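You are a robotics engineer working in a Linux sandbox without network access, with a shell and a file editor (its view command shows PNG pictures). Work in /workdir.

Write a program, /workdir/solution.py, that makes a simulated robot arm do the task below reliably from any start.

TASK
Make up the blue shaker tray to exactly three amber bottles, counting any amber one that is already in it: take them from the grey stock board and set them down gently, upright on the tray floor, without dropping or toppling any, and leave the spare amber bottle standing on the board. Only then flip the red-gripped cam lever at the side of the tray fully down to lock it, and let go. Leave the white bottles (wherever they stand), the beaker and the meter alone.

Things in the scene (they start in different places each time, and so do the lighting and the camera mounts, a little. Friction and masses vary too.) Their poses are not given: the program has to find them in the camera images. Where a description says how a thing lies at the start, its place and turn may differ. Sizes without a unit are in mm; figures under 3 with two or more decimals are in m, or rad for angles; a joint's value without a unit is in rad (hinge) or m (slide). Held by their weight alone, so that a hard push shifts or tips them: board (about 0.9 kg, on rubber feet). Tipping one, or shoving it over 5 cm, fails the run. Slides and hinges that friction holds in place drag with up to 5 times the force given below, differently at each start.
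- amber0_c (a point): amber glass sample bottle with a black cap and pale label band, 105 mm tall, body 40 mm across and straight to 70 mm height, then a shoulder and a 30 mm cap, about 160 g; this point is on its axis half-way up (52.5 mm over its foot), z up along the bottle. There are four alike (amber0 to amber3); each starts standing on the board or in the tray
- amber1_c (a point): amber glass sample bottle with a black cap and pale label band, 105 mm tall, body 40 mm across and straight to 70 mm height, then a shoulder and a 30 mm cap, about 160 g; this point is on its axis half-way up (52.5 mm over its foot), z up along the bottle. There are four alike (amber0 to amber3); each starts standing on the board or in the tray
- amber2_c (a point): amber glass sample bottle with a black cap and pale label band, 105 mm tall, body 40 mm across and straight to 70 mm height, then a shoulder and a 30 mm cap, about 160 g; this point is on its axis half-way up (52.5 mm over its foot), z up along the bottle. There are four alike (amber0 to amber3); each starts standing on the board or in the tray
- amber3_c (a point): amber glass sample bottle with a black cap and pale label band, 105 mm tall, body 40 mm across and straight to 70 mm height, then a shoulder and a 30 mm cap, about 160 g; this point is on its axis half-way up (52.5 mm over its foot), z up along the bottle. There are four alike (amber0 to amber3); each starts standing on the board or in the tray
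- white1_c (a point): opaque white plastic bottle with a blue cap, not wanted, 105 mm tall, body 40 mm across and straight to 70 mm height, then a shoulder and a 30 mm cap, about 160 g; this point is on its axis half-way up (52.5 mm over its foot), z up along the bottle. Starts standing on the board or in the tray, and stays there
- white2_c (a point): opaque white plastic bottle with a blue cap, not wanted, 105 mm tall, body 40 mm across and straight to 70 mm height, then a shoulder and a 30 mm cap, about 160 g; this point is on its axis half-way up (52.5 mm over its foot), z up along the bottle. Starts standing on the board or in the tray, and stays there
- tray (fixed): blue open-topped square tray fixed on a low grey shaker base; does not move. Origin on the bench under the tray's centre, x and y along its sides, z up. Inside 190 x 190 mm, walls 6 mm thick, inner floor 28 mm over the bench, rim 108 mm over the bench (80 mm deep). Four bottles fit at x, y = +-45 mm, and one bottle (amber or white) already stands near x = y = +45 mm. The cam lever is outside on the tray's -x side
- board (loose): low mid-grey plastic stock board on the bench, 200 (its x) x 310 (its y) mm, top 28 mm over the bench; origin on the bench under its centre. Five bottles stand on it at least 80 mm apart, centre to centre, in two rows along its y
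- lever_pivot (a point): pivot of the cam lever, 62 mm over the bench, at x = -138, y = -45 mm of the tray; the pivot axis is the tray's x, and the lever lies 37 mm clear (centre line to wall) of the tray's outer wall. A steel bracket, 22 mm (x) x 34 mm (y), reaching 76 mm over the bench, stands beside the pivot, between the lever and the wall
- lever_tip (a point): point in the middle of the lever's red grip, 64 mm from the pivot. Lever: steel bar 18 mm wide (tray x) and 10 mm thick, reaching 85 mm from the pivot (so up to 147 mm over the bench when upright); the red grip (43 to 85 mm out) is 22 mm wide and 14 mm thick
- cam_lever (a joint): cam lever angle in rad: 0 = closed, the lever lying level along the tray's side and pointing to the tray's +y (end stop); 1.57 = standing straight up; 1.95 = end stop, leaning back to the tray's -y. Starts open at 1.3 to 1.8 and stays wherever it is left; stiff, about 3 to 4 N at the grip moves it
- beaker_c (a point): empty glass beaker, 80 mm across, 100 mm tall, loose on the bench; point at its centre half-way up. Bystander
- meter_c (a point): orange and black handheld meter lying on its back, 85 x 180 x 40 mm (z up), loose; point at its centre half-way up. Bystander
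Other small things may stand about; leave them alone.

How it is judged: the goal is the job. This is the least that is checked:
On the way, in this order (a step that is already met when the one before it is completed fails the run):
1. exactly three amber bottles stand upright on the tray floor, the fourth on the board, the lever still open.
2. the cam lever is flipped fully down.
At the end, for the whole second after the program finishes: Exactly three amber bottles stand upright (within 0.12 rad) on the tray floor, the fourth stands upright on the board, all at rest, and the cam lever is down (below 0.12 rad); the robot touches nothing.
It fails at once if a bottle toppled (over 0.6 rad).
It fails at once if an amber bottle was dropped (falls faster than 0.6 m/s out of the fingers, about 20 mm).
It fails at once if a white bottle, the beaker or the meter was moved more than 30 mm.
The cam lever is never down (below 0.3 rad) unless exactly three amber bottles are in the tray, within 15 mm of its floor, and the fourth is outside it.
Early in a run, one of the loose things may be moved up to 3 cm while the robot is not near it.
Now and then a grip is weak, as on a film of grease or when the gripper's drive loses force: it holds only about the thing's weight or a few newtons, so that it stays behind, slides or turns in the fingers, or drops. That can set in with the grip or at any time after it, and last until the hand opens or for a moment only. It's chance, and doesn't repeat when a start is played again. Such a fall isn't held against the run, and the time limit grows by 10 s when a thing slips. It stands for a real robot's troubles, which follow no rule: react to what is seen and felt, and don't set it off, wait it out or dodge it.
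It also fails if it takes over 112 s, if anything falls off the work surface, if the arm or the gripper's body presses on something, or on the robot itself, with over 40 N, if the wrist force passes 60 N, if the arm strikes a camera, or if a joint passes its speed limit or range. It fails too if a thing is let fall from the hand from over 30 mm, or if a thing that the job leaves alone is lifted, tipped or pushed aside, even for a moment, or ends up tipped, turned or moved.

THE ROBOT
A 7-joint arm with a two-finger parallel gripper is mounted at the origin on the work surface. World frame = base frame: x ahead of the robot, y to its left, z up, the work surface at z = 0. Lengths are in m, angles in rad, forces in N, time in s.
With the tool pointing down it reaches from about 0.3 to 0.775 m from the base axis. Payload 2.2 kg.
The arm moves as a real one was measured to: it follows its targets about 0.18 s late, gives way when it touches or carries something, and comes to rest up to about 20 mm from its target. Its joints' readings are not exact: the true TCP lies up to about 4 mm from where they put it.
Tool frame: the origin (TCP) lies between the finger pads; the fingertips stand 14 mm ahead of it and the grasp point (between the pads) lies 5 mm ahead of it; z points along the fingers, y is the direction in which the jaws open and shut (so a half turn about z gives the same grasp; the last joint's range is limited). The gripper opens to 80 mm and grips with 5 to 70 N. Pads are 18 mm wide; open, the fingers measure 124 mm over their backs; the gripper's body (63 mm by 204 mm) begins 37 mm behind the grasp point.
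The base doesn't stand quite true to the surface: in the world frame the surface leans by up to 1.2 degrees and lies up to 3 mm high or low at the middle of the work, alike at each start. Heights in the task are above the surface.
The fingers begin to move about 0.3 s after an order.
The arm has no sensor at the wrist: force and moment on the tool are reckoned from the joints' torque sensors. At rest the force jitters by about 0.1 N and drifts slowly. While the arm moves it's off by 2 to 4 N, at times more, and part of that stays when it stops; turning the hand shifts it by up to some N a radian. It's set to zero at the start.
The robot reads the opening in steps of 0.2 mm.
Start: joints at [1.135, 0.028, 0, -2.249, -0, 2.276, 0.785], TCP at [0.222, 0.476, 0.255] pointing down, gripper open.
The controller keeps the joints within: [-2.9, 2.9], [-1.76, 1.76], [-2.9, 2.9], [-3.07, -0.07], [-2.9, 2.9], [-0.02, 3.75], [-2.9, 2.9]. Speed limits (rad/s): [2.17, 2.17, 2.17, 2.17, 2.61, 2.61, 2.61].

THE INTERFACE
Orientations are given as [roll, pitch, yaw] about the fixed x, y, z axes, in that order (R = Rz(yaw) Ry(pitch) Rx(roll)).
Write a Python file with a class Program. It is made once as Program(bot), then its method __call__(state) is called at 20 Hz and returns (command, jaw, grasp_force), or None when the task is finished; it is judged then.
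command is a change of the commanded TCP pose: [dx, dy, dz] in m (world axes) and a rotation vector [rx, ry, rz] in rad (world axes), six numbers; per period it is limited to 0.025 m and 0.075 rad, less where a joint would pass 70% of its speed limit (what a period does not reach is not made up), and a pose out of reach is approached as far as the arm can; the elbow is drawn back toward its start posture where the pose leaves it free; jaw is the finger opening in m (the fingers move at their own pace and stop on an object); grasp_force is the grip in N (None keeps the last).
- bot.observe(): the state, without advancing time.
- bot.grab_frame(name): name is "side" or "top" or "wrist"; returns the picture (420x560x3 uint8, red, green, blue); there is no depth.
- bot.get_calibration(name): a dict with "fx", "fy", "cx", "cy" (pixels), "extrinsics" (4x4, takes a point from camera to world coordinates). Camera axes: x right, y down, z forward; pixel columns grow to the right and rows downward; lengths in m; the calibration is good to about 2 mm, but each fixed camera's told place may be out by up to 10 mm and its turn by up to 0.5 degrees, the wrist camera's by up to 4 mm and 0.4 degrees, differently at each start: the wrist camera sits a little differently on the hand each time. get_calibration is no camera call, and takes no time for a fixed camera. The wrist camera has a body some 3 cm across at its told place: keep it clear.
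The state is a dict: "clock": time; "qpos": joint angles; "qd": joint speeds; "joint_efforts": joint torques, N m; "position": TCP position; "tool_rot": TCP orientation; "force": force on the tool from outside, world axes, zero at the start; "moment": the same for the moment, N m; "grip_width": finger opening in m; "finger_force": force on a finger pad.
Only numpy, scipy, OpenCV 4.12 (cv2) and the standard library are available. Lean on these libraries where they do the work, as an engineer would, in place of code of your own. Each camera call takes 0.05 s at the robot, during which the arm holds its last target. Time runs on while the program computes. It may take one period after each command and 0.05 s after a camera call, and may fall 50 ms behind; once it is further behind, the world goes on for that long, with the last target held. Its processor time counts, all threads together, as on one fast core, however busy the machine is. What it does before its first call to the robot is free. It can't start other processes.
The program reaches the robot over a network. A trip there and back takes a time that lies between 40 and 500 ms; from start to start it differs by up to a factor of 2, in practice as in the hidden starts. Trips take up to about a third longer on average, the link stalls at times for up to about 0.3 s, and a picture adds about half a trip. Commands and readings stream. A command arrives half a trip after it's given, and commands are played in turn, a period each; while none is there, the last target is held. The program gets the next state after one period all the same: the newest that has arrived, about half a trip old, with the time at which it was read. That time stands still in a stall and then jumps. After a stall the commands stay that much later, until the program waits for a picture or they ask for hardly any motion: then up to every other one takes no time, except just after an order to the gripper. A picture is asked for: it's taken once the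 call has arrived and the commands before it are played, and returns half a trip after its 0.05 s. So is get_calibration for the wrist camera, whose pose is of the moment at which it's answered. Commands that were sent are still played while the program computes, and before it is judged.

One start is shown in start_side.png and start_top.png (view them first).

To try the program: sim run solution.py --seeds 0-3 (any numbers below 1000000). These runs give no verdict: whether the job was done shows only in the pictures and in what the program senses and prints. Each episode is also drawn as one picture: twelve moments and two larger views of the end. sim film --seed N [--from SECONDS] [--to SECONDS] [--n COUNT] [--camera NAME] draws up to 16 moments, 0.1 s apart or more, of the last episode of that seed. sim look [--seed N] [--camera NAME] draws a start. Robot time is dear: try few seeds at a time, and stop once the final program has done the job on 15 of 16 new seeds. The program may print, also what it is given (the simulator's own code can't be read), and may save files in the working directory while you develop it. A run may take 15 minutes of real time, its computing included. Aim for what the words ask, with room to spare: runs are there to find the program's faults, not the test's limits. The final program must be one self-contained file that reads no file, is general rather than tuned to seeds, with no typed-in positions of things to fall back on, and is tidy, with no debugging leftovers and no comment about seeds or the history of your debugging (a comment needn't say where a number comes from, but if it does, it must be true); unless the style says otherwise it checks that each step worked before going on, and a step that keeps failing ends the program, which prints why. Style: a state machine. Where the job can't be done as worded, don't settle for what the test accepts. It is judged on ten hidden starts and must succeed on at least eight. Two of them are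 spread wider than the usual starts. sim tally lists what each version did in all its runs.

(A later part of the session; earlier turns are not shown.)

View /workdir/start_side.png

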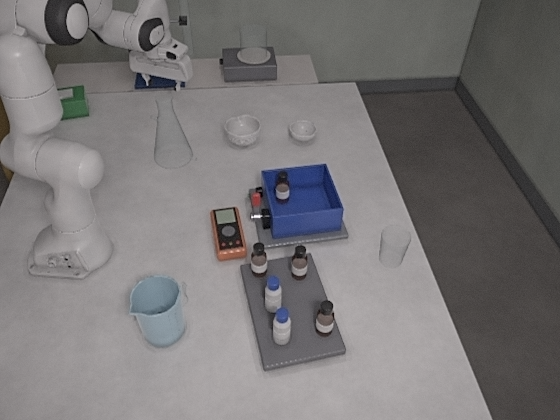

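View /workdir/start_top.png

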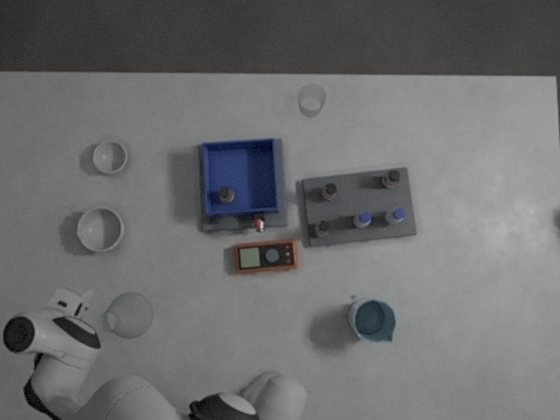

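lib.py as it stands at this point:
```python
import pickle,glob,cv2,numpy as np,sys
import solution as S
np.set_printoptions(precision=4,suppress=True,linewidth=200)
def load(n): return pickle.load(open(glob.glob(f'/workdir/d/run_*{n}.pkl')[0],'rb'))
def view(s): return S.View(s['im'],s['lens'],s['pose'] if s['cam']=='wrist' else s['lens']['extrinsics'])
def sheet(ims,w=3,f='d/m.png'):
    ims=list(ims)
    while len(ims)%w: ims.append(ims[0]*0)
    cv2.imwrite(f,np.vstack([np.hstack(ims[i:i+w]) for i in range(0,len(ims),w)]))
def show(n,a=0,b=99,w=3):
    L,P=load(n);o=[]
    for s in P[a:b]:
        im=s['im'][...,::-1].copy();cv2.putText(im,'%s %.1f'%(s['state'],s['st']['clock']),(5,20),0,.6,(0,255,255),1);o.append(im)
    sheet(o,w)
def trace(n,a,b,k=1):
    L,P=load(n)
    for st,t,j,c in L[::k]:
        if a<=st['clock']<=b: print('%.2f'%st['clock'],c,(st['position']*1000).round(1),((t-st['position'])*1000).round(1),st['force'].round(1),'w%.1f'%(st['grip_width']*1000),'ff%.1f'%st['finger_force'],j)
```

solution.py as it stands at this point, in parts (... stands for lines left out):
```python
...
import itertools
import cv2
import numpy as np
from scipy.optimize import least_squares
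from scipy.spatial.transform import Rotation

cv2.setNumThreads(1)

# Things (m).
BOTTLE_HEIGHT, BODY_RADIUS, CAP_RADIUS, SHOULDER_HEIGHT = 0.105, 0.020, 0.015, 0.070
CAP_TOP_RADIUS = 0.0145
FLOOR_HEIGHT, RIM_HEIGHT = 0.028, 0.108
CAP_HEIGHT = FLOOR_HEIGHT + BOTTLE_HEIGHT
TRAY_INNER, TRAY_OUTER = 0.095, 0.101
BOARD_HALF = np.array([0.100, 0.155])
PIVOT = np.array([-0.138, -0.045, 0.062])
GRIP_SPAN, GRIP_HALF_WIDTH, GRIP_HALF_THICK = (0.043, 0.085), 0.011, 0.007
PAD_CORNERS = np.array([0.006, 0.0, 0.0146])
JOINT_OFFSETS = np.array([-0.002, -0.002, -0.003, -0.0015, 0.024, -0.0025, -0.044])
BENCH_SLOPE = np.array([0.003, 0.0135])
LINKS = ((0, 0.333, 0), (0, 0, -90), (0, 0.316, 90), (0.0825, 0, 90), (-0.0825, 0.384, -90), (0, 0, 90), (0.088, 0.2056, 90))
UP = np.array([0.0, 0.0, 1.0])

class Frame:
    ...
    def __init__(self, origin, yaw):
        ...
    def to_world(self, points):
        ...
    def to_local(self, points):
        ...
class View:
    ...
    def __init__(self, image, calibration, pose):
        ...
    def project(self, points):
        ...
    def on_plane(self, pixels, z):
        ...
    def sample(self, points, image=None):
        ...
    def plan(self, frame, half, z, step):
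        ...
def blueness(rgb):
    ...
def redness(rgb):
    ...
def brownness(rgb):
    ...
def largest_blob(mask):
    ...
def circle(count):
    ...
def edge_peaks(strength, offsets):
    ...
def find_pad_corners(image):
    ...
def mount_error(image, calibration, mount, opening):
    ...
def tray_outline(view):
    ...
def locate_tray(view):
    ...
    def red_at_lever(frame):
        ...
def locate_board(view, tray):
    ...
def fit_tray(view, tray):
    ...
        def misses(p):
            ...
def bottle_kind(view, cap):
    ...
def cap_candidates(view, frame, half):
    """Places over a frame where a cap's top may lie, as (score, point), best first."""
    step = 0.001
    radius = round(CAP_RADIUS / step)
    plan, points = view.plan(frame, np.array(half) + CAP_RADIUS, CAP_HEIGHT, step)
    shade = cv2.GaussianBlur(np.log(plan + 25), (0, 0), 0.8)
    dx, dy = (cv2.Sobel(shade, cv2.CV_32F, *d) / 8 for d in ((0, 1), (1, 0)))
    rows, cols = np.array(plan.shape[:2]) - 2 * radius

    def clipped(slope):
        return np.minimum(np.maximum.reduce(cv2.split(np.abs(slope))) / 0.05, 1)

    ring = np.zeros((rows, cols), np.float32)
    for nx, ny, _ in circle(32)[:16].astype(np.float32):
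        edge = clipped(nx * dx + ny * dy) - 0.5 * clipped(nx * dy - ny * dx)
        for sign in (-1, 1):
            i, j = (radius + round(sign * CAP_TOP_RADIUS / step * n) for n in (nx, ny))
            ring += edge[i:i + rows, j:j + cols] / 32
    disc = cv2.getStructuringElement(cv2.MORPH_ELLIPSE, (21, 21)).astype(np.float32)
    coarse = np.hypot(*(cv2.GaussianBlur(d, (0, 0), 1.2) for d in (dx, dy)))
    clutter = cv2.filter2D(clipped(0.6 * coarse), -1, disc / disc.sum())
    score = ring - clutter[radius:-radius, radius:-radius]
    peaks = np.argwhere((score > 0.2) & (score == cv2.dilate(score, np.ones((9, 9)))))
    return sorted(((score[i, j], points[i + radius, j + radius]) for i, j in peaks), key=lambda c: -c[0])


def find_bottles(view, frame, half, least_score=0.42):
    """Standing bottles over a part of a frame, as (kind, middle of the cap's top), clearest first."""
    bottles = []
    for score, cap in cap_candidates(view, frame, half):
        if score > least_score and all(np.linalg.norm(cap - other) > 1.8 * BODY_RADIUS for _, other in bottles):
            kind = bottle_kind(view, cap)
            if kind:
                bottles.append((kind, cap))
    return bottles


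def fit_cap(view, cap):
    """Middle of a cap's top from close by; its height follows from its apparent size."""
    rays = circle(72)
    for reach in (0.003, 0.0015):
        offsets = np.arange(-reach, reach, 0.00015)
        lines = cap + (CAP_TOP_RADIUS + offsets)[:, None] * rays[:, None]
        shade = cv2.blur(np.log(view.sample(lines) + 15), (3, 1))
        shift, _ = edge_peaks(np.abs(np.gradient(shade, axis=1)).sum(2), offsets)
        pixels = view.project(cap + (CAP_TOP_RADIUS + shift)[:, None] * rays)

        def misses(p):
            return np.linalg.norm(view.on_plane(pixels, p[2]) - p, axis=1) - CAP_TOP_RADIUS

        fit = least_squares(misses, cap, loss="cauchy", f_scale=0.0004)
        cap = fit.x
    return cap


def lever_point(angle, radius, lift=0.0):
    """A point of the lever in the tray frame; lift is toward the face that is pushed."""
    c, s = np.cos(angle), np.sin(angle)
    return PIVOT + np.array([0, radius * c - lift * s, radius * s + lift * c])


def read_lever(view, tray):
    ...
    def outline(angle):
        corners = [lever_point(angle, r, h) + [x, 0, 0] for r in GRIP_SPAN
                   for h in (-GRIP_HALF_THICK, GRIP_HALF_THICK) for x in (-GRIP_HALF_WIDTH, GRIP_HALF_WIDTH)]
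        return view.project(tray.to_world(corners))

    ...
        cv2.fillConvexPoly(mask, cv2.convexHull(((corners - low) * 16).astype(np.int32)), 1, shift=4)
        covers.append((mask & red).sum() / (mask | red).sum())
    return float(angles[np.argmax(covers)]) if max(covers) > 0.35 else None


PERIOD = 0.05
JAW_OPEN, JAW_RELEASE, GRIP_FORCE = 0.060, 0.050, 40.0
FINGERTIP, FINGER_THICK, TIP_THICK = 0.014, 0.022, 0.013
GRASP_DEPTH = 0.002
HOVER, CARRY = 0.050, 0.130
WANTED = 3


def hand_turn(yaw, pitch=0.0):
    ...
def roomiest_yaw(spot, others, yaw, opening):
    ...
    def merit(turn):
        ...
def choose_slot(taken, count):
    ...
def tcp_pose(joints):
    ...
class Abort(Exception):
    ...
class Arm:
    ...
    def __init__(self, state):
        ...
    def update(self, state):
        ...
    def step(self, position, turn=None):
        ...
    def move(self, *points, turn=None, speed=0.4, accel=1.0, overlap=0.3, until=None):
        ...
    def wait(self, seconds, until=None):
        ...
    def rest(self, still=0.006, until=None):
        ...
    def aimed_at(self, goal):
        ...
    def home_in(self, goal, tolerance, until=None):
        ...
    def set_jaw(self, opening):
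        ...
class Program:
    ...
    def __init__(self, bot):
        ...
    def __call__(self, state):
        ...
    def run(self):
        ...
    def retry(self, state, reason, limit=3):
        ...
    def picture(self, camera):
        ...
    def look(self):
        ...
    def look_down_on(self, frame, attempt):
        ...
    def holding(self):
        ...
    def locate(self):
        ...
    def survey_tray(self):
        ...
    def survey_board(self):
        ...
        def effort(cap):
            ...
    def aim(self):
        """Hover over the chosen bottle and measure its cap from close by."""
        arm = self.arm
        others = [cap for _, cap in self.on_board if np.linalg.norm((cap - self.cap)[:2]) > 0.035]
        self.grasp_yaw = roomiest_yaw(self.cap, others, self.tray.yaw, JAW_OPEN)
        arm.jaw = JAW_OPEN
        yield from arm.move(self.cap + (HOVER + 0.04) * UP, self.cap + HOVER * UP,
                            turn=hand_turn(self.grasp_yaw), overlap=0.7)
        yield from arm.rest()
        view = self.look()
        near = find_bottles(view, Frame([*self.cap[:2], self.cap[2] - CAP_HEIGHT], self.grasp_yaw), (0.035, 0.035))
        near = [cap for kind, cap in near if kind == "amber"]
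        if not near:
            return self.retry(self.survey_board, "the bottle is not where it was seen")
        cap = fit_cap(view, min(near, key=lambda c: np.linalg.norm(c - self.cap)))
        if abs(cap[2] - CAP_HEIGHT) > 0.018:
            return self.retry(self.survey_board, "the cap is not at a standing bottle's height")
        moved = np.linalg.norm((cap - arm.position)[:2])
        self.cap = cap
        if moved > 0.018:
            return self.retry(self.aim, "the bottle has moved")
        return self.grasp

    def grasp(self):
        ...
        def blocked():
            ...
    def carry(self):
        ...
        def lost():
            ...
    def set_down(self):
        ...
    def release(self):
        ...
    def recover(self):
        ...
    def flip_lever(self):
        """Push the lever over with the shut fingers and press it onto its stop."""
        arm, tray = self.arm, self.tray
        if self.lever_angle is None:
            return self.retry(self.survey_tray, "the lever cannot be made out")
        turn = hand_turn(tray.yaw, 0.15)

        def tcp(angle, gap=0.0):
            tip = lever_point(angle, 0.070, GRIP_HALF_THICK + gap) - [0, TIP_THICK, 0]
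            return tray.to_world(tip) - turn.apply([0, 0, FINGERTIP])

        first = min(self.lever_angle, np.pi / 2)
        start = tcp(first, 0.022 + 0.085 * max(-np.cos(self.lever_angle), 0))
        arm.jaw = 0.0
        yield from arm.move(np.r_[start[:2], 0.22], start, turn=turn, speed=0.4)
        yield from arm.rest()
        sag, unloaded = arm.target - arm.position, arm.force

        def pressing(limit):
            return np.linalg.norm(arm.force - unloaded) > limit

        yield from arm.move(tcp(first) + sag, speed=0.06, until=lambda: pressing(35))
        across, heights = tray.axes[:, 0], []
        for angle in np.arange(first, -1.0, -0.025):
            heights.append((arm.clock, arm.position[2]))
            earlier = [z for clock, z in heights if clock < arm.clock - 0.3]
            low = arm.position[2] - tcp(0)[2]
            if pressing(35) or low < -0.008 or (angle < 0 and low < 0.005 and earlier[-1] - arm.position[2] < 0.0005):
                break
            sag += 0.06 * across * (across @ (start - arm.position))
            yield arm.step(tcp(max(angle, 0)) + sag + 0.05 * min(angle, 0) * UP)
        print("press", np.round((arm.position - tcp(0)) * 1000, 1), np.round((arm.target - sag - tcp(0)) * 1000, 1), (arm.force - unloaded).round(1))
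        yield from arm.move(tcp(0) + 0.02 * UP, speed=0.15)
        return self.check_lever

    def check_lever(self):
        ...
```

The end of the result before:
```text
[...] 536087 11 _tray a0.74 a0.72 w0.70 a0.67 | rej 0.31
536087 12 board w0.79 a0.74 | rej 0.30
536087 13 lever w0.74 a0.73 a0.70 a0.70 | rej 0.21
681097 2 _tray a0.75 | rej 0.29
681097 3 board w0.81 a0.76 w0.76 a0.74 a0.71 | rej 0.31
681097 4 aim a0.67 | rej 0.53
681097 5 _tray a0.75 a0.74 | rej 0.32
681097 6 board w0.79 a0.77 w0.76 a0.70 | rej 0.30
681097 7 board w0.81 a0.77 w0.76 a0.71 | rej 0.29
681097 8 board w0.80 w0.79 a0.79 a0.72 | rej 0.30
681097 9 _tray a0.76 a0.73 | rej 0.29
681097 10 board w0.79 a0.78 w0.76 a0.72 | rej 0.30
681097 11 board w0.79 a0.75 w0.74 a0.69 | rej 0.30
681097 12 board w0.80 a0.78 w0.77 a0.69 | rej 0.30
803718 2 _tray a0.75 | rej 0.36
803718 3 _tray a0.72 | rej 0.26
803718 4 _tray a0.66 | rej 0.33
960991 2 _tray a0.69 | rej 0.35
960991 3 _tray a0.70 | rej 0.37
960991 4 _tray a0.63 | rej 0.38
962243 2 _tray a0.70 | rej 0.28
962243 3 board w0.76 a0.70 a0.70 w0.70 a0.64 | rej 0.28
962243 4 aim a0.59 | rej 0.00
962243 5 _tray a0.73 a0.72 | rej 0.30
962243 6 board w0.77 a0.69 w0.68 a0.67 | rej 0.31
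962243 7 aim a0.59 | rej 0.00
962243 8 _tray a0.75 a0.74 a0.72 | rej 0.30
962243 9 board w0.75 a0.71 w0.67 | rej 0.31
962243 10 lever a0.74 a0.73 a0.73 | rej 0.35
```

```bash
cd /workdir; cat > t4.py <<'E'
from lib import *
for f in sorted(glob.glob('d/run_*.pkl'))[4:]:
  L,P=pickle.load(open(f,'rb'))
  for k,s in enumerate(P):
    if s['state']!='aim':continue
    v=view(s);c=S.fit_cap(v,s['cap']);c=S.fit_cap(v,c)
    n=S.circle(72);d=(v.eye-c)[:2];n=n[n[:,:2]@d/np.linalg.norm(d)>.7]
    hs=np.arange(.01,.04,.0003)
    g=np.log(v.sample(c+.0148*n[:,None]-hs[:,None]*S.UP).mean(2)+15).mean(0)
    print(((c-s['cap'])*1000).round(1),round(hs[np.gradient(g).argmax()]*1000,1))
E
python3 t4.py; python3 -c "
from lib import *
trace('536087',64,74,3); trace('681097',17,20.5,2)"
```

```text
[ 0.7 -0.4 -1.8] 19.9
[ 0.8  0.1 -2. ] 19.0
[-1.5 -0.1 -3.4] 20.8
[-3.6  0.6 -6.5] 23.5
[-1.5 -0.2 -2. ] 19.0
[-1.4 -0.6 -1.6] 20.5
[-0.2  0.8 -0. ] 19.3
[ 0.4 -0.4 -0.5] 20.2
[-1.6  0.2 -3.4] 24.1
[-1.2  3.   1. ] 19.6
[-2.2  2.5 -1.8] 21.1
64.17 flip_lever [ 482.6 -127.1  362.1] [ 1.9 12.1 -4.3] [ 2.3 -5.3  1. ] w49.9 ff0.0 0.0
64.32 flip_lever [ 482.6 -127.1  362. ] [ -8.3  41.9 -18.3] [ 2.3 -5.5  1.1] w49.9 ff0.0 0.0
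64.47 flip_lever [ 483.  -125.5  362.1] [-23.   82.5 -38. ] [ 2.  -6.6  0.7] w49.9 ff0.0 0.0
64.62 flip_lever [ 483.4 -114.8  358.4] [-40.2 121.4 -57.5] [ 1.6 -5.8  3. ] w45.2 ff0.0 0.0
64.77 flip_lever [480.8 -88.6 342.8] [-55.1 146.8 -66.1] [ 0.7 -7.7  2.3] w30.9 ff0.0 0.0
64.92 flip_lever [471.1 -47.  320.5] [-61.8 153.2 -66.3] [ 2.3 -5.8  1.9] w16.1 ff0.0 0.0
65.07 flip_lever [455.    5.6 297.2] [-58.8 139.4 -61. ] [ 3.8 -4.5  2.2] w2.3 ff0.0 0.0
65.22 flip_lever [435.1  60.  273.8] [-47.6 110.4 -51.3] [ 3.1 -6.2  0.6] w0.5 ff0.0 0.0
65.37 flip_lever [413.9 107.7 253.8] [-29.4  71.8 -47.4] [ 2.3 -4.3  1. ] w0.5 ff0.0 0.0
65.52 flip_lever [396.  144.3 239. ] [-11.6  35.2 -51.6] [ 2.3 -5.8  2.3] w0.5 ff0.0 0.0
65.67 flip_lever [385.5 168.5 226.3] [ -1.1  11.  -58.5] [ 1.4 -4.8  2.5] w0.5 ff0.0 0.0
65.82 flip_lever [382.2 177.8 211.7] [  2.2   1.7 -57.1] [ 1.1 -5.6  2.4] w0.5 ff0.0 0.0
65.97 flip_lever [381.8 179.4 193.4] [  2.6   0.1 -41.6] [ 0.1 -5.9  3.2] w0.5 ff0.0 0.0
66.12 flip_lever [381.1 180.4 173.6] [  3.4  -0.8 -21.8] [-0.6 -4.5  1.4] w0.5 ff0.0 0.0
66.27 flip_lever [380.9 180.3 158.1] [ 3.6 -0.8 -6.3] [ 0.1 -4.7  0.3] w0.5 ff0.0 0.0
66.42 flip_lever [380.9 179.1 151.4] [3.5 0.5 0.4] [ 1.  -4.5  0.7] w0.5 ff0.0 0.0
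66.57 flip_lever [381.6 177.9 151.2] [2.8 1.6 0.6] [ 0.7 -4.4  1.1] w0.5 ff0.0 0.0
66.72 flip_lever [381.6 178.  151.3] [2.9 2.5 0.6] [ 0.7 -4.4  0.9] w0.5 ff0.0 0.0
66.87 flip_lever [381.5 178.4 151.3] [3.6 6.8 0.6] [ 0.9 -4.5  0.8] w0.5 ff0.0 0.0
67.01 flip_lever [381.5 178.5 151.3] [ 4.5 14.3  0.7] [ 1.2 -4.5  0.7] w0.5 ff0.0 0.0
67.17 flip_lever [381.2 179.1 151.4] [ 5.8 22.5  0.8] [ 1.4 -5.   0.9] w0.5 ff0.0 0.0
67.32 flip_lever [379.9 182.2 151.5] [ 8.  27.5  0.7] [ 2.4 -6.   0.8] w0.5 ff0.0 0.0
67.47 flip_lever [379.3 189.2 153. ] [ 9.3 26.1 -0.6] [ 2.9 -5.2  0.5] w0.5 ff0.0 0.0
67.62 flip_lever [379.8 198.2 154.1] [ 9.  18.9 -1.8] [  2.8 -10.6   1.3] w0.5 ff5.1 0.0
67.77 flip_lever [380.3 198.5 154. ] [ 9.6 22.  -1.4] [ -1.3 -11.4   4.7] w0.5 ff3.9 0.0
67.92 flip_lever [380.2 198.6 154.1] [10.8 27.2 -1.4] [ -0.3 -12.2   3.8] w0.5 ff4.4 0.0
68.07 flip_lever [380.2 198.6 154.2] [11.9 32.3 -1.8] [ -1.  -13.    4.5] w0.5 ff5.0 0.0
68.22 flip_lever [380.3 198.8 154.2] [13.  37.3 -2.6] [ -1.9 -15.6   5.3] w0.5 ff6.3 0.0
68.36 flip_lever [380.4 199.4 154.4] [14.  41.9 -3.9] [ -3.4 -17.4   6.7] w0.5 ff6.9 0.0
68.51 flip_lever [380.6 203.2 155.4] [14.9 43.  -6.3] [ -4.1 -17.1   6.9] w0.5 ff6.9 0.0
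68.51 flip_lever [380.6 203.2 155.4] [16.  47.9 -8.2] [ -4.1 -17.1   6.9] w0.5 ff6.9 0.0
68.82 flip_lever [381.2 216.3 157.1] [ 16.5  39.6 -12.2] [ -6.4 -16.1  10. ] w0.5 ff6.4 0.0
68.97 flip_lever [381.7 218.2 156.9] [ 17.1  42.2 -14.6] [ -6.8 -16.4  10.2] w0.5 ff6.5 0.0
69.12 flip_lever [382.3 220.3 156.5] [ 17.4  44.5 -17.1] [ -7.4 -16.9  10.6] w0.5 ff6.7 0.0
69.27 flip_lever [382.9 225.3 156. ] [ 17.6  43.6 -19.9] [ -7.7 -17.4  11.4] w0.5 ff6.8 0.0
69.42 flip_lever [383.3 232.  155.3] [ 18.1  40.8 -22.7] [ -7.3 -17.3  11.7] w0.5 ff6.8 0.0
69.56 flip_lever [383.6 238.4 154.1] [ 18.5  38.  -25.3] [ -7.8 -14.7  12.4] w0.5 ff6.7 0.0
69.72 flip_lever [384.  245.2 152.1] [ 18.9  34.5 -27.4] [ -8.2 -13.6  12.7] w0.5 ff6.7 0.0
69.87 flip_lever [384.3 251.1 149.8] [ 19.3  31.5 -29.5] [ -7.8 -13.6  13.7] w0.5 ff6.6 0.0
70.02 flip_lever [384.6 256.6 147.2] [ 19.7  28.7 -31.4] [ -8.4 -12.7  13.6] w0.5 ff6.6 0.0
70.17 flip_lever [384.9 261.7 144.2] [ 20.1  26.  -33.1] [ -8.3 -12.6  15. ] w0.5 ff6.6 0.0
70.32 flip_lever [385.2 266.4 141. ] [ 20.5  23.2 -34.8] [ -7.3 -12.   16.1] w0.5 ff6.5 0.0
70.47 flip_lever [385.5 270.9 137.2] [ 20.8  20.2 -36. ] [ -7.3 -11.6  15.4] w0.5 ff6.5 0.0
70.62 flip_lever [385.8 275.2 133. ] [ 21.1  17.1 -37. ] [ -8.3 -10.9  15.9] w0.5 ff6.5 0.0
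70.77 flip_lever [386.1 279.1 128.5] [ 21.4  14.  -37.7] [-10.  -10.2  15.3] w0.5 ff6.5 0.0
70.92 flip_lever [386.3 282.6 123.9] [ 21.6  10.7 -37.2] [-10.8  -9.4  14.9] w0.5 ff6.4 0.0
71.07 flip_lever [386.5 285.6 119. ] [ 21.9   7.6 -36.1] [-10.5  -9.2  14.6] w0.5 ff6.4 0.0
71.22 flip_lever [386.6 288.2 114.1] [ 22.2   5.  -34.9] [-9.9 -7.6 14.4] w0.5 ff6.4 0.0
71.37 flip_lever [386.8 290.4 109.1] [ 22.5   2.8 -33.7] [-9.  -6.9 15. ] w0.5 ff6.4 0.0
71.52 flip_lever [387.1 292.1 104.4] [ 22.7   1.1 -32.7] [-9.2 -6.4 15.3] w0.5 ff6.4 0.0
71.67 flip_lever [387.2 293.2 100.4] [ 23.   -0.1 -32.5] [-9.2 -6.2 15.4] w0.5 ff6.4 0.0
71.82 flip_lever [387.3 294.1  96.9] [ 23.3  -0.9 -32.8] [-8.5 -6.  15.3] w0.5 ff6.4 0.0
71.96 flip_lever [387.5 294.7  93.6] [ 23.5  -1.6 -33.2] [-9.1 -6.1 15.2] w0.5 ff6.4 0.0
72.12 flip_lever [387.7 295.2  90. ] [ 23.6  -2.1 -33.4] [-9.  -5.8 15.9] w0.5 ff7.1 0.0
72.27 flip_lever [387.9 295.4  88.7] [ 23.7  -2.3 -35.8] [-13.7  -8.5  23.2] w0.5 ff10.5 0.0
72.41 flip_lever [387.9 295.4  88.7] [ 24.   -2.4 -39.6] [-13.6  -8.2  23.1] w0.5 ff10.8 0.0
72.57 flip_lever [387.9 295.5  88.7] [ 22.9  -2.4 -37.6] [-14.8  -9.3  25.9] w0.5 ff12.2 0.0
72.72 flip_lever [388.  295.5  88.6] [ 17.4  -2.6 -22.5] [-16.4 -10.3  29.1] w0.5 ff13.7 0.0
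72.87 flip_lever [388.  295.5  88.5] [ 9.7 -2.9 -1.8] [-18.1 -11.3  32.1] w0.5 ff15.3 0.0
73.02 flip_lever [388.  295.5  88.4] [ 3.4 -3.2 15.1] [-19.2 -12.   34.8] w0.5 ff16.6 0.0
73.13 flip_lever [387.9 295.5  88.4] [ 1.5 -3.2 20.4] [-18.5 -12.4  34.7] w0.5 ff16.6 0.0
73.32 check_lever [387.8 295.6  88.7] [ 1.7 -3.3 31. ] [-11.6  -9.5  21.8] w0.5 ff10.0 0.0
73.47 check_lever [387.9 295.6  89.2] [ 1.6 -3.3 59.3] [-0.6 -4.6  4.8] w0.5 ff1.6 0.0
73.62 check_lever [390.7 294.1  92.2] [-1.2 -1.8 92.7] [ 2.5 -4.9  0.5] w0.5 ff0.0 0.0
73.77 check_lever [392.4 294.3  98.9] [ -2.   -2.3 118.2] [ 2.6 -4.   0.1] w0.5 ff0.0 0.0
73.92 check_lever [392.9 294.7 106.8] [  7.   -6.6 140.5] [ 1.9 -3.9 -0.2] w0.5 ff0.0 0.0
17.02 carry [575.6  30.4 258.5] [-34.2 113.3   6.9] [ 2.1  4.9 -1.1] w29.3 ff40.0 0.0
17.12 carry [566.9  63.2 258.6] [-28.4  94.4   6.7] [ 0.9  5.9 -0.8] w29.3 ff40.0 0.0
17.22 carry [558.8  93.1 258.6] [-22.1  72.6   3.5] [ 2.8  3.2 -1. ] w29.3 ff40.0 0.0
17.32 carry [551.2 121.  258.5] [-15.   46.5  -4.7] [ 2.   5.9 -0.8] w29.3 ff40.0 0.0
17.43 carry [545.7 142.  258.4] [ -9.4  25.5 -17.1] [ 3.4  5.6 -1.5] w29.3 ff40.0 0.0
17.52 carry [541.4 157.7 258.4] [ -5.2   9.9 -32.5] [ 3.6  6.9 -1.6] w29.3 ff40.0 0.0
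17.62 carry [538.7 166.8 257.8] [ -2.5   0.8 -48.3] [ 3.4  6.9 -0.5] w29.3 ff40.0 0.0
17.73 carry [536.4 171.1 254.4] [ -0.1  -3.5 -60.7] [ 3.8  7.  -0.3] w29.3 ff40.0 0.0
17.82 carry [534.8 170.8 247. ] [  1.4  -3.2 -66.8] [3.6 7.3 1.1] w29.3 ff40.0 0.0
17.92 carry [534.2 169.3 235.8] [  2.1  -1.7 -65.3] [2.7 6.6 0.6] w29.3 ff40.0 0.0
18.02 carry [533.9 167.7 218.4] [  2.4  -0.1 -52.7] [2.3 5.  0. ] w29.3 ff40.0 0.0
18.12 carry [533.8 167.  202.3] [  2.5   0.6 -36.9] [4.3 5.3 0.7] w29.3 ff40.0 0.0
18.23 carry [533.7 167.  184.4] [  2.6   0.6 -19. ] [ 2.5  4.7 -0.6] w29.3 ff40.0 0.0
18.32 carry [533.7 167.3 171.2] [ 2.6  0.3 -5.9] [ 3.3  4.1 -1.5] w29.3 ff40.0 0.0
18.43 carry [533.8 167.6 162.9] [ 2.5 -0.   2.5] [ 3.6  4.1 -1.1] w29.3 ff40.0 0.0
18.52 carry [533.8 167.7 159.8] [ 2.5 -0.1  5.6] [ 2.9  4.2 -1. ] w29.3 ff40.0 0.0
18.62 carry [533.9 167.9 159.6] [ 2.4 -0.3  5.8] [ 2.9  4.  -0.9] w29.3 ff40.0 0.0
18.73 set_down [533.9 168.  159.6] [ 3.5 -0.8  3.8] [ 2.7  4.1 -0.5] w29.3 ff40.0 0.0
18.82 set_down [534.  168.1 159.5] [ 4.6 -0.9  1.9] [ 2.5  4.2 -0.7] w29.3 ff40.0 0.0
18.92 set_down [534.  168.1 159.5] [ 4.6 -0.9 -0.1] [ 2.4  4.  -0.5] w29.3 ff40.0 0.0
19.02 set_down [534.1 167.9 159.4] [ 4.5 -0.7 -2. ] [ 2.5  4.2 -0.6] w29.3 ff40.0 0.0
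19.12 set_down [534.4 167.5 159.4] [ 4.2 -0.3 -4. ] [ 2.2  4.3 -1. ] w29.3 ff40.0 0.0
19.23 set_down [534.8 167.  159.4] [ 3.8  0.2 -6. ] [ 2.2  4.7 -1. ] w29.3 ff40.0 0.0
19.32 set_down [535.1 166.7 158.8] [ 3.5  0.5 -7.4] [ 2.2  4.7 -1.1] w29.3 ff40.0 0.0
19.42 set_down [535.3 166.6 157.5] [ 3.3  0.6 -8.1] [ 2.1  4.7 -0.6] w29.3 ff40.0 0.0
19.52 set_down [535.4 166.6 155.2] [ 3.2  0.6 -7.8] [ 2.6  5.2 -0.1] w29.3 ff40.0 0.0
19.62 set_down [535.5 166.7 152.9] [ 3.1  0.5 -7.5] [ 2.4  6.  -0.3] w29.3 ff40.0 0.0
19.73 set_down [535.6 166.6 150.6] [ 3.   0.6 -7.2] [ 2.4  5.8 -0.1] w29.3 ff40.0 0.0
19.82 set_down [535.7 166.6 148.7] [ 2.9  0.6 -7.3] [ 1.8  6.1 -0.1] w29.3 ff40.0 0.0
19.93 set_down [535.9 166.6 146.6] [ 2.8  0.6 -7.2] [1.6 6.9 0.4] w29.3 ff40.0 0.0
20.02 set_down [535.9 166.5 144.8] [ 2.7  0.7 -7.4] [ 2.1  6.5 -0.5] w29.3 ff40.0 0.0
20.12 set_down [536.  166.5 142.9] [ 2.6  0.7 -7.5] [ 1.8  6.5 -0.3] w29.3 ff40.0 0.0
20.23 set_down [536.1 166.5 140.7] [ 2.5  0.7 -7.3] [2.  6.6 0.1] w29.3 ff40.0 0.0
20.32 set_down [536.2 166.5 138.8] [ 2.4  0.7 -7.4] [ 2.3  6.2 -0.1] w29.3 ff40.0 0.0
20.42 set_down [536.3 166.5 136.9] [ 2.3  0.7 -7.5] [ 2.5  6.7 -0.3] w29.3 ff40.0 0.0
```

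```bash
cd /workdir; python3 - <<'E'
s=open('solution.py').read()
def rep(a,b):
    global s
    assert s.count(a)==1,(a,s.count(a)); s=s.replace(a,b)
a=s.index("def fit_cap");b=s.index("def lever_point")
s=s[:a]+'''def cap_outline(view, cap, count):
    """Outward directions and points, about a cap's top, of its silhouette: far top edge, near lower edge."""
    rays = circle(count)
    toward_eye = (view.eye - cap) * [1, 1, 0]
    near = rays @ toward_eye > 0.15 * np.linalg.norm(toward_eye)
    return rays, CAP_TOP_RADIUS * rays - CAP_LENGTH * near[:, None] * UP


def measure_cap(view, guess):
    """Middle of the top of the amber bottle's cap near a guess, from close by, or None.

    The silhouette is first matched at the guessed height; the height then follows from its size.
    """
    rays, outline = cap_outline(view, guess, 32)
    ticks = np.arange(-0.036, 0.0361, 0.0012)
    places = guess + np.array(list(itertools.product(ticks, ticks, [0])))
    shade = np.log(cv2.GaussianBlur(view.image.mean(2), (0, 0), 1.5) + 25)
    inner, outer = (view.sample(places[:, None] + outline + d * rays, shade) for d in (-0.0015, 0.0015))
    score = np.minimum(np.abs(outer - inner) / 0.25, 1).mean(1) + 0.2 * (outer > inner).mean(1)
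    cap = next((places[k] for k in np.argsort(-score)[:20] if score[k] > 0.65 and bottle_kind(view, places[k]) == "amber"), None)
    DBG.append(round(float(score.max()),2))
    if cap is None:
        return None
    for reach in (0.003, 0.0015):
        rays, outline = cap_outline(view, cap, 72)
        offsets = np.arange(-reach, reach, 0.00015)
        across = view.sample(cap + outline[:, None] + offsets[:, None] * rays[:, None], shade)
        shift, _ = edge_peaks(np.abs(np.gradient(across, axis=1)), offsets)
        pixels = view.project(cap + outline + shift[:, None] * rays)

        def misses(p):
            seen = view.on_plane(pixels, p[2] + outline[:, 2:])
            return np.linalg.norm((seen - p)[:, :2], axis=1) - CAP_TOP_RADIUS

        fit = least_squares(misses, cap, loss="cauchy", f_scale=0.0004)
        cap = fit.x
    DBG.append(round(float(np.median(np.abs(fit.fun))*1000),2))
    return cap if np.median(np.abs(fit.fun)) < 0.0007 else None
DBG=[]

'''+s[b:]
rep("CAP_TOP_RADIUS = 0.0145","CAP_TOP_RADIUS, CAP_LENGTH = 0.0146, 0.020")
rep("half, least_score=0.42","half"); rep("score > least_score and all","all");rep("(score > 0.2)","(score > 0.42)")
a=s.index("        near = find_bottles(view, Frame([*self.cap");b=s.index("        moved = ")
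s=s[:a]+'''        cap = measure_cap(view, self.cap)
        if cap is None or abs(cap[2] - self.cap[2]) > 0.008:
            return self.retry(self.survey_board, "the bottle is not where it was seen")
'''+s[b:]
open('solution.py','w').write(s)
E
cat > t4.py <<'E'
from lib import *
import time
o=[]
for f in sorted(glob.glob('d/run_*.pkl'))[int(sys.argv[1]):]:
  L,P=pickle.load(open(f,'rb'))
  for k,s in enumerate(P):
    v=view(s)
    if s['state']=='aim':
        S.DBG.clear();t=time.time();c=S.measure_cap(v,s['cap']);t=time.time()-t
        c2=S.measure_cap(v,s['cap']+[.02,-.02,.003])
        print(None if c is None else ((c-s['cap'])*1000).round(1),None if c2 is None or c is None else ((c2-c)*1000).round(1),S.DBG,round(t,2))
    if s['state']=='check_lever' or k==2:
        t=S.fit_tray(v,S.Frame(*s['tray']));a=S.read_lever(v,t);a0=a if k==2 else 0
        q=v.project(t.to_world([S.lever_point(a0,r,h)+[x,0,0] for r in S.GRIP_SPAN for h in(-.007,.007) for x in(-.011,.011)]))
        im=cv2.resize(s['im'][...,::-1],None,fx=4,fy=4,interpolation=cv2.INTER_NEAREST)
        cv2.polylines(im,[cv2.convexHull(((q+.5)*4).astype(np.int32))],True,(0,255,0))
        u,w=(q.mean(0)*4).astype(int);im=im[w-150:w+150,u-150:u+150].copy();cv2.putText(im,'%.2f'%a,(5,20),0,.6,(0,255,255));o.append(im)
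sheet(o,4)
E
python3 t4.py 4
```

View /workdir/d/m.png

```text
[ 0.8 -0.3 -2. ] [-0. -0. -0.] [1.16, 0.13, 1.17, 0.13] 0.06
[ 0.2  0.7 -3.6] [ 0.  0. -0.] [1.15, 0.17, 1.15, 0.16] 0.05
[-1.1 -0.3 -3.4] [-0.   0.  -0.1] [1.12, 0.11, 1.17, 0.12] 0.05
[-1.  -0.2 -3.2] [-0.  0. -0.] [1.12, 0.12, 1.16, 0.12] 0.05
[-2.   0.2 -3.4] [-0.  0. -0.] [1.15, 0.15, 1.15, 0.13] 0.04
[-1.2 -0.3 -1.5] [0. 0. 0.] [1.05, 0.15, 1.08, 0.14] 0.04
[-0.6  0.9 -1. ] [0. 0. 0.] [1.09, 0.14, 1.1, 0.14] 0.03
[ 0.5 -0.3 -0.6] [0.1 0.  0.1] [1.12, 0.13, 1.17, 0.11] 0.03
[1.2 0.6 0.2] [-0.1  0.  -0.2] [1.0, 0.16, 1.01, 0.16] 0.03
[-1.1  3.2  1.1] [0.  0.  0.1] [1.05, 0.14, 1.1, 0.14] 0.03
[-1.5  2.2 -1.1] [-0.  0. -0.] [1.17, 0.13, 1.16, 0.13] 0.03
```

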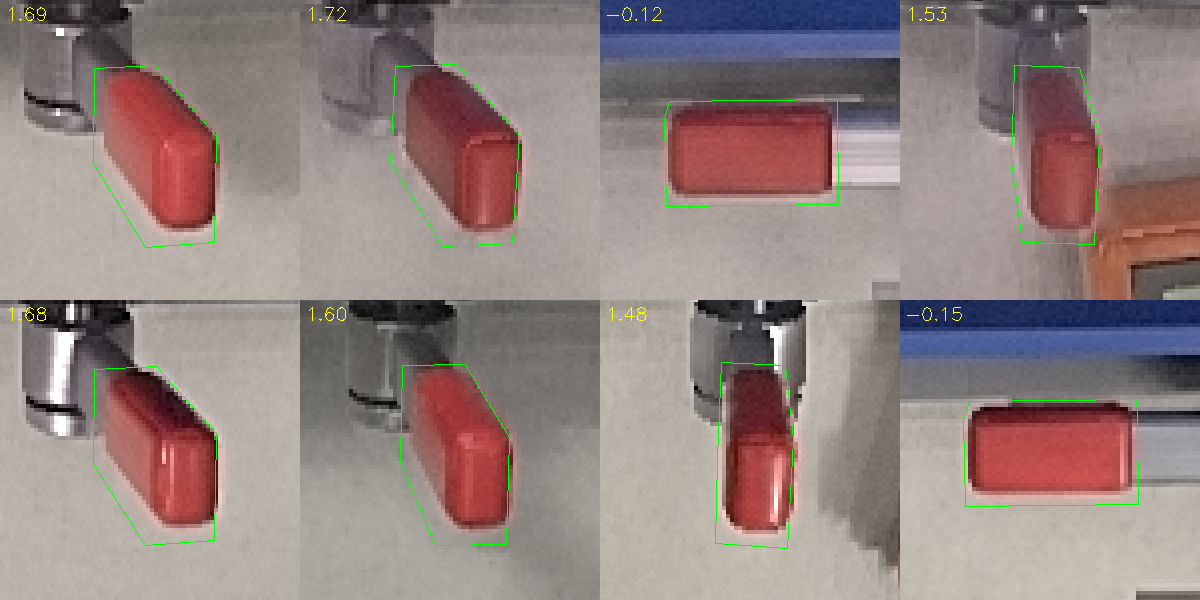

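```bash
cd /workdir; python3 - <<'E'
import re
s=open('solution.py').read()
def rep(a,b):
    global s
    assert s.count(a)==1,(a,s.count(a)); s=s.replace(a,b)
s=re.sub(r"\n *DBG.*","",s)
rep("""        corners = [lever_point(angle, r, h) + [x, 0, 0] for r in GRIP_SPAN
                   for h in (-GRIP_HALF_THICK, GRIP_HALF_THICK) for x in (-GRIP_HALF_WIDTH, GRIP_HALF_WIDTH)]
""","""        box = np.array(list(itertools.product((-1, 1), repeat=3))) * (GRIP_HALF - GRIP_ROUNDING)
        corners = [lever_point(angle, GRIP_RADIUS + along, lift) + [x, 0, 0] for x, along, lift in box]
""")
rep("GRIP_SPAN, GRIP_HALF_WIDTH, GRIP_HALF_THICK = (0.043, 0.085), 0.011, 0.007","GRIP_RADIUS, GRIP_HALF, GRIP_ROUNDING = 0.064, np.array([0.011, 0.021, 0.007]), 0.0015")
rep("lever_point(angle, 0.070, GRIP_HALF_THICK + gap)","lever_point(angle, GRIP_RADIUS, GRIP_HALF[2] + gap)")
rep("0.014, 0.022, 0.013","0.014, 0.022, 0.015")
a=s.index("        across, heights = ");b=s.index('        print("press"')
s=s[:a]+'''        across, heights, angle, depth = tray.axes[:, 0], [], first, 0.0
        while depth < 0.05 and not pressing(35):
            above = arm.position[2] - tcp(0)[2]
            heights.append((arm.clock, above))
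            earlier = [z for clock, z in heights if clock < arm.clock - 0.22]
            if above < -0.008 or (angle == 0 and above < 0.004 and earlier[-1] - above < 0.0004):
                break
            astray = across @ (start - arm.position)
            sag += 0.06 * across * (astray - np.clip(astray, -0.003, 0.003))
            if angle > 0:
                angle = max(angle - 0.03, 0)
            else:
                depth += 0.0015 if above > 0.015 else 0.0007
            yield arm.step(tcp(angle) + sag - depth * UP)
'''+s[b:]
open('solution.py','w').write(s)
E
sed -i "s/S.DBG.clear();//; s/,S.DBG//; s/for r in S.GRIP_SPAN/for r in (.043,.085)/" t4.py; python3 -c "
from lib import *
for f in sorted(glob.glob('d/run_*.pkl'))[4:]:
  L,P=pickle.load(open(f,'rb'))
  for k,s in enumerate(P):
    if s['state']=='check_lever' or k==2: v=view(s);print(round(S.read_lever(v,S.fit_tray(v,S.Frame(*s['tray']))),2),end=' ')
"
cat > go.sh <<'E'
cd /workdir; cat solution.py rec.txt > dev.py; sim run dev.py --seeds $1 | tee -a d/log.txt | grep -Ev '^ *[0-9.]+ s  (surv|aim|grasp|carry|set_d|release|locate)|drawn|printed'
E
time sh go.sh 3-14
```

```text
1.72 1.75 -0.0 1.54 1.71 1.63 1.5 -0.03 seed 3: ran (73.77 s, 0.97 s of it while the program computed)
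  peaks (forces smoothed over 0.04 s; joint_speed as a share of its limit): {'wrist_N': 18.75, 'joint_speed': 0.45}
    rec 1799218308595394
       aim-survey [ 0.8 -0.3 -2. ] hand-cap [ 0.2 -0.4 -2.3] w 0.0293
    touch [ 1.3  1.9 -2.8] [ 0.  -1.8  1.9] -1.6
       aim-survey [ 0.1  0.4 -3.4] hand-cap [ 0.2 -0.2 -2. ] w 0.0293
    touch [ 0.3  1.5 -3.7] [-0.8 -2.2  1.3] -2.6
       aim-survey [ 0.9 -1.8 -0.7] hand-cap [-0.6 -0.6 -0.3] w 0.0295
    touch [ 0.8  0.8 -5.3] [-2.3 -4.1  1.7] -2.8
     60.9 s  flip_lever
    press [ 5.7  0.1 -1.2] [  0.    0.  -34.5] [ 5.   5.  17.2]
     69.8 s  check_lever
    lever -0.06499999999999989
    Done: three amber bottles in the tray, the spare on the board, lever locked.
seed 4: ran (22.21 s, 0.33 s of it while the program computed)
  peaks (forces smoothed over 0.04 s; joint_speed as a share of its limit): {'wrist_N': 7.61, 'joint_speed': 0.4}
    rec 1799218308928946
       aim-survey [ 1.1  0.6 -0.3] hand-cap [ 0.2  0.  -2.3] w 0.0293
    Stopped: the tray floor was not felt.
seed 5: ran (57.11 s, 0.55 s of it while the program computed)
  peaks (forces smoothed over 0.04 s; joint_speed as a share of its limit): {'wrist_N': 26.66, 'joint_speed': 0.45}
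    rec 1799218308721315
       aim-survey [-0.9  0.5 -3.4] hand-cap [-0.9 -0.2 -2. ] w 0.0293
    touch [ 1.1  1.8 -2.7] [ 2.9 -2.4  4.6] 0.0
       aim-survey [-1.5 -0.1 -3.8] hand-cap [ 0.2  0.3 -0.4] w 0.0293
    touch [ 1.7  0.7 -5.1] [ 3.  -1.4  2.5] -0.1
     44.1 s  flip_lever
    press [ 2.2  3.2 -1.7] [  0.    0.  -33.6] [-7.7  4.5 21.1]
     53.0 s  check_lever
    lever -0.0799999999999999
    Done: three amber bottles in the tray, the spare on the board, lever locked.
seed 6: ran (19.52 s, 0.57 s of it while the program computed)
  peaks (forces smoothed over 0.04 s; joint_speed as a share of its limit): {'wrist_N': 8.33, 'joint_speed': 0.43}
    rec 1799218308586751
       aim-survey [-0.7 -0.9 -1.9] hand-cap [-1.5  0.5 -0. ] w 0.0293
    Stopped: the tray floor was not felt.
seed 7: ran (64.62 s, 0.72 s of it while the program computed)
  peaks (forces smoothed over 0.04 s; joint_speed as a share of its limit): {'wrist_N': 18.9, 'joint_speed': 0.4}
    rec 1799218343764561
             the fingers did not close on the cap; trying again
       aim-survey [ 0.6 -1.4 -3.4] hand-cap [-1.1 -1.7 -0.1] w 0.0599
       aim-survey [-0.4 -1.3 -3.3] hand-cap [-0.6  0.5 -0. ] w 0.0293
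    touch [ 1.   2.9 -3.7] [-0.2 -3.4  3.3] 1.1
       aim-survey [-0.3  1.6 -2.2] hand-cap [-0.7 -1.1 -0.2] w 0.0293
    touch [-0.1  0.5 -3. ] [-3.1 -3.4  2.1] -1.4
     51.8 s  flip_lever
    press [ 5.8  0.9 -1.4] [  0.    0.  -36.7] [ 2.9  4.7 20.4]
     60.5 s  check_lever
    lever -0.004999999999999838
    Done: three amber bottles in the tray, the spare on the board, lever locked.
seed 8: ran (52.51 s, 0.68 s of it while the program computed)
  peaks (forces smoothed over 0.04 s; joint_speed as a share of its limit): {'wrist_N': 19.33, 'joint_speed': 0.41}
    rec 1799218361830445
       aim-survey [-1.1  3.2  1.2] hand-cap [-1.1 -0.3 -1.1] w 0.0293
    touch [ 2.7 -0.1 -0.6] [-2.7  6.3  1.9] -1.2
       aim-survey [-0.6  1.1 -1.2] hand-cap [-0.9  1.4 -0.4] w 0.0293
    touch [ 1.3 -1.2 -1.2] [-3.3  2.6  2.1] -1.2
     40.7 s  flip_lever
    press [-4.3  5.3 -1.1] [  0.   0. -26.] [-9.3  2.7 14.2]
     48.6 s  check_lever
    lever -0.06499999999999989
    Done: three amber bottles in the tray, the spare on the board, lever locked.
seed 9: ran (51.39 s, 0.68 s of it while the program computed)
  peaks (forces smoothed over 0.04 s; joint_speed as a share of its limit): {'wrist_N': 5.59, 'joint_speed': 0.47}
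    rec 1799218386766110
             the bottle has moved; trying again
       aim-survey [-0.3  1.5  0.3] hand-cap [ 0.1  0.1 -1.8] w 0.0293
     16.5 s  recover
             the bottle slipped out of the fingers; trying again
       aim-survey [-5.6 -0.9  7.9] hand-cap [ 0.7  0.5 -3.1] w 0.0291
    touch [0.2 2.4 6.2] [-4.5 -3.3  1.4] -1.9
       aim-survey [-1.3 -0.3 -2.1] hand-cap [-0.7 -0.6 -1.2] w 0.0293
    Stopped: the tray floor was not felt.
seed 10: ran (39.67 s, 0.43 s of it while the program computed)
  peaks (forces smoothed over 0.04 s; joint_speed as a share of its limit): {'wrist_N': 8.68, 'joint_speed': 0.41}
    rec 1799218408627612
       aim-survey [-1.7 -1.9 -1.5] hand-cap [-1.7  0.1 -0.4] w 0.0293
    touch [ 2.7 -0.5 -2.2] [-1.8  0.   2.3] -0.5
       aim-survey [-1.2  0.5 -0.8] hand-cap [-0.7  0.  -1.3] w 0.0293
    Stopped: the tray floor was not felt.
seed 11: ran (31.82 s, 0.53 s of it while the program computed)
  peaks (forces smoothed over 0.04 s; joint_speed as a share of its limit): {'wrist_N': 5.72, 'joint_speed': 0.47}
    rec 1799218419828597
       aim-survey [-0.4  3.7 -2. ] hand-cap [-0.   0.8 -2.1] w 0.0293
     13.8 s  recover
             the bottle slipped out of the fingers; trying again
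       aim-survey [-0.9  1.3 -1.6] hand-cap [-0.2  0.1 -2. ] w 0.0293
    Stopped: the tray floor was not felt.
seed 12: ran (53.13 s, 0.55 s of it while the program computed)
  peaks (forces smoothed over 0.04 s; joint_speed as a share of its limit): {'wrist_N': 16.1, 'joint_speed': 0.48}
    rec 1799218425411646
       aim-survey [-0.1 -1.2 -2.8] hand-cap [-0.8 -0.2 -1. ] w 0.0293
    touch [ 1.1  0.7 -2.8] [-3.9  1.8  3.3] -0.2
       aim-survey [-1.8 -0.3 -3.1] hand-cap [-0.6  0.2 -1.1] w 0.0293
    touch [ 0.5  1.6 -3.1] [-2.1  1.4  2.6] 0.1
     40.6 s  flip_lever
    press [ 3.4  0.6 -1.4] [  0.   0. -26.] [-4.1  3.9 14.1]
     49.2 s  check_lever
    lever -0.06499999999999989
    Done: three amber bottles in the tray, the spare on the board, lever locked.
seed 13: ran (54.27 s, 0.7 s of it while the program computed)
  peaks (forces smoothed over 0.04 s; joint_speed as a share of its limit): {'wrist_N': 20.79, 'joint_speed': 0.39}
    rec 1799218455347613
       aim-survey [-1.3  0.5 -4. ] hand-cap [-0.7  0.5 -1.5] w 0.0293
    touch [ 1.4  1.5 -3.2] [2.7 4.2 3.9] 1.1
       aim-survey [-0.   1.6 -1.6] hand-cap [-1.1 -0.4 -0.4] w 0.0293
    touch [ 1.2  0.7 -2.9] [4.  4.4 2. ] -1.0
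     42.2 s  flip_lever
    press [ 4.1  4.9 -1.4] [  0.    0.  -34.4] [-3.4  5.  16.7]
     50.4 s  check_lever
    lever -0.04999999999999988
    Done: three amber bottles in the tray, the spare on the board, lever locked.
seed 14: ran (60.26 s, 0.67 s of it while the program computed)
  peaks (forces smoothed over 0.04 s; joint_speed as a share of its limit): {'wrist_N': 19.32, 'joint_speed': 0.47}
    rec 1799218467480327
       aim-survey [-1.  -0.4 -4.8] hand-cap [-0.1 -0.6 -2.4] w 0.0293
    touch [-0.1  0.3  0.1] [-1.9  1.9  2.2] -1.3
       aim-survey [-2.  -2.5 -3.6] hand-cap [ 1.  -0.5 -2.8] w 0.0293
    touch [ 0.4  1.3 -1.3] [ 0.2 -0.2  1.8] -1.2
     46.9 s  flip_lever
    press [ 5.9  0.3 -1.5] [  0.    0.  -36.8] [ 3.7  7.5 18.6]
     56.4 s  check_lever
    lever -0.06499999999999989
    Done: three amber bottles in the tray, the spare on the board, lever locked.
12 run

real	4m10.762s
user	0m0.050s
sys	0m0.018s
```

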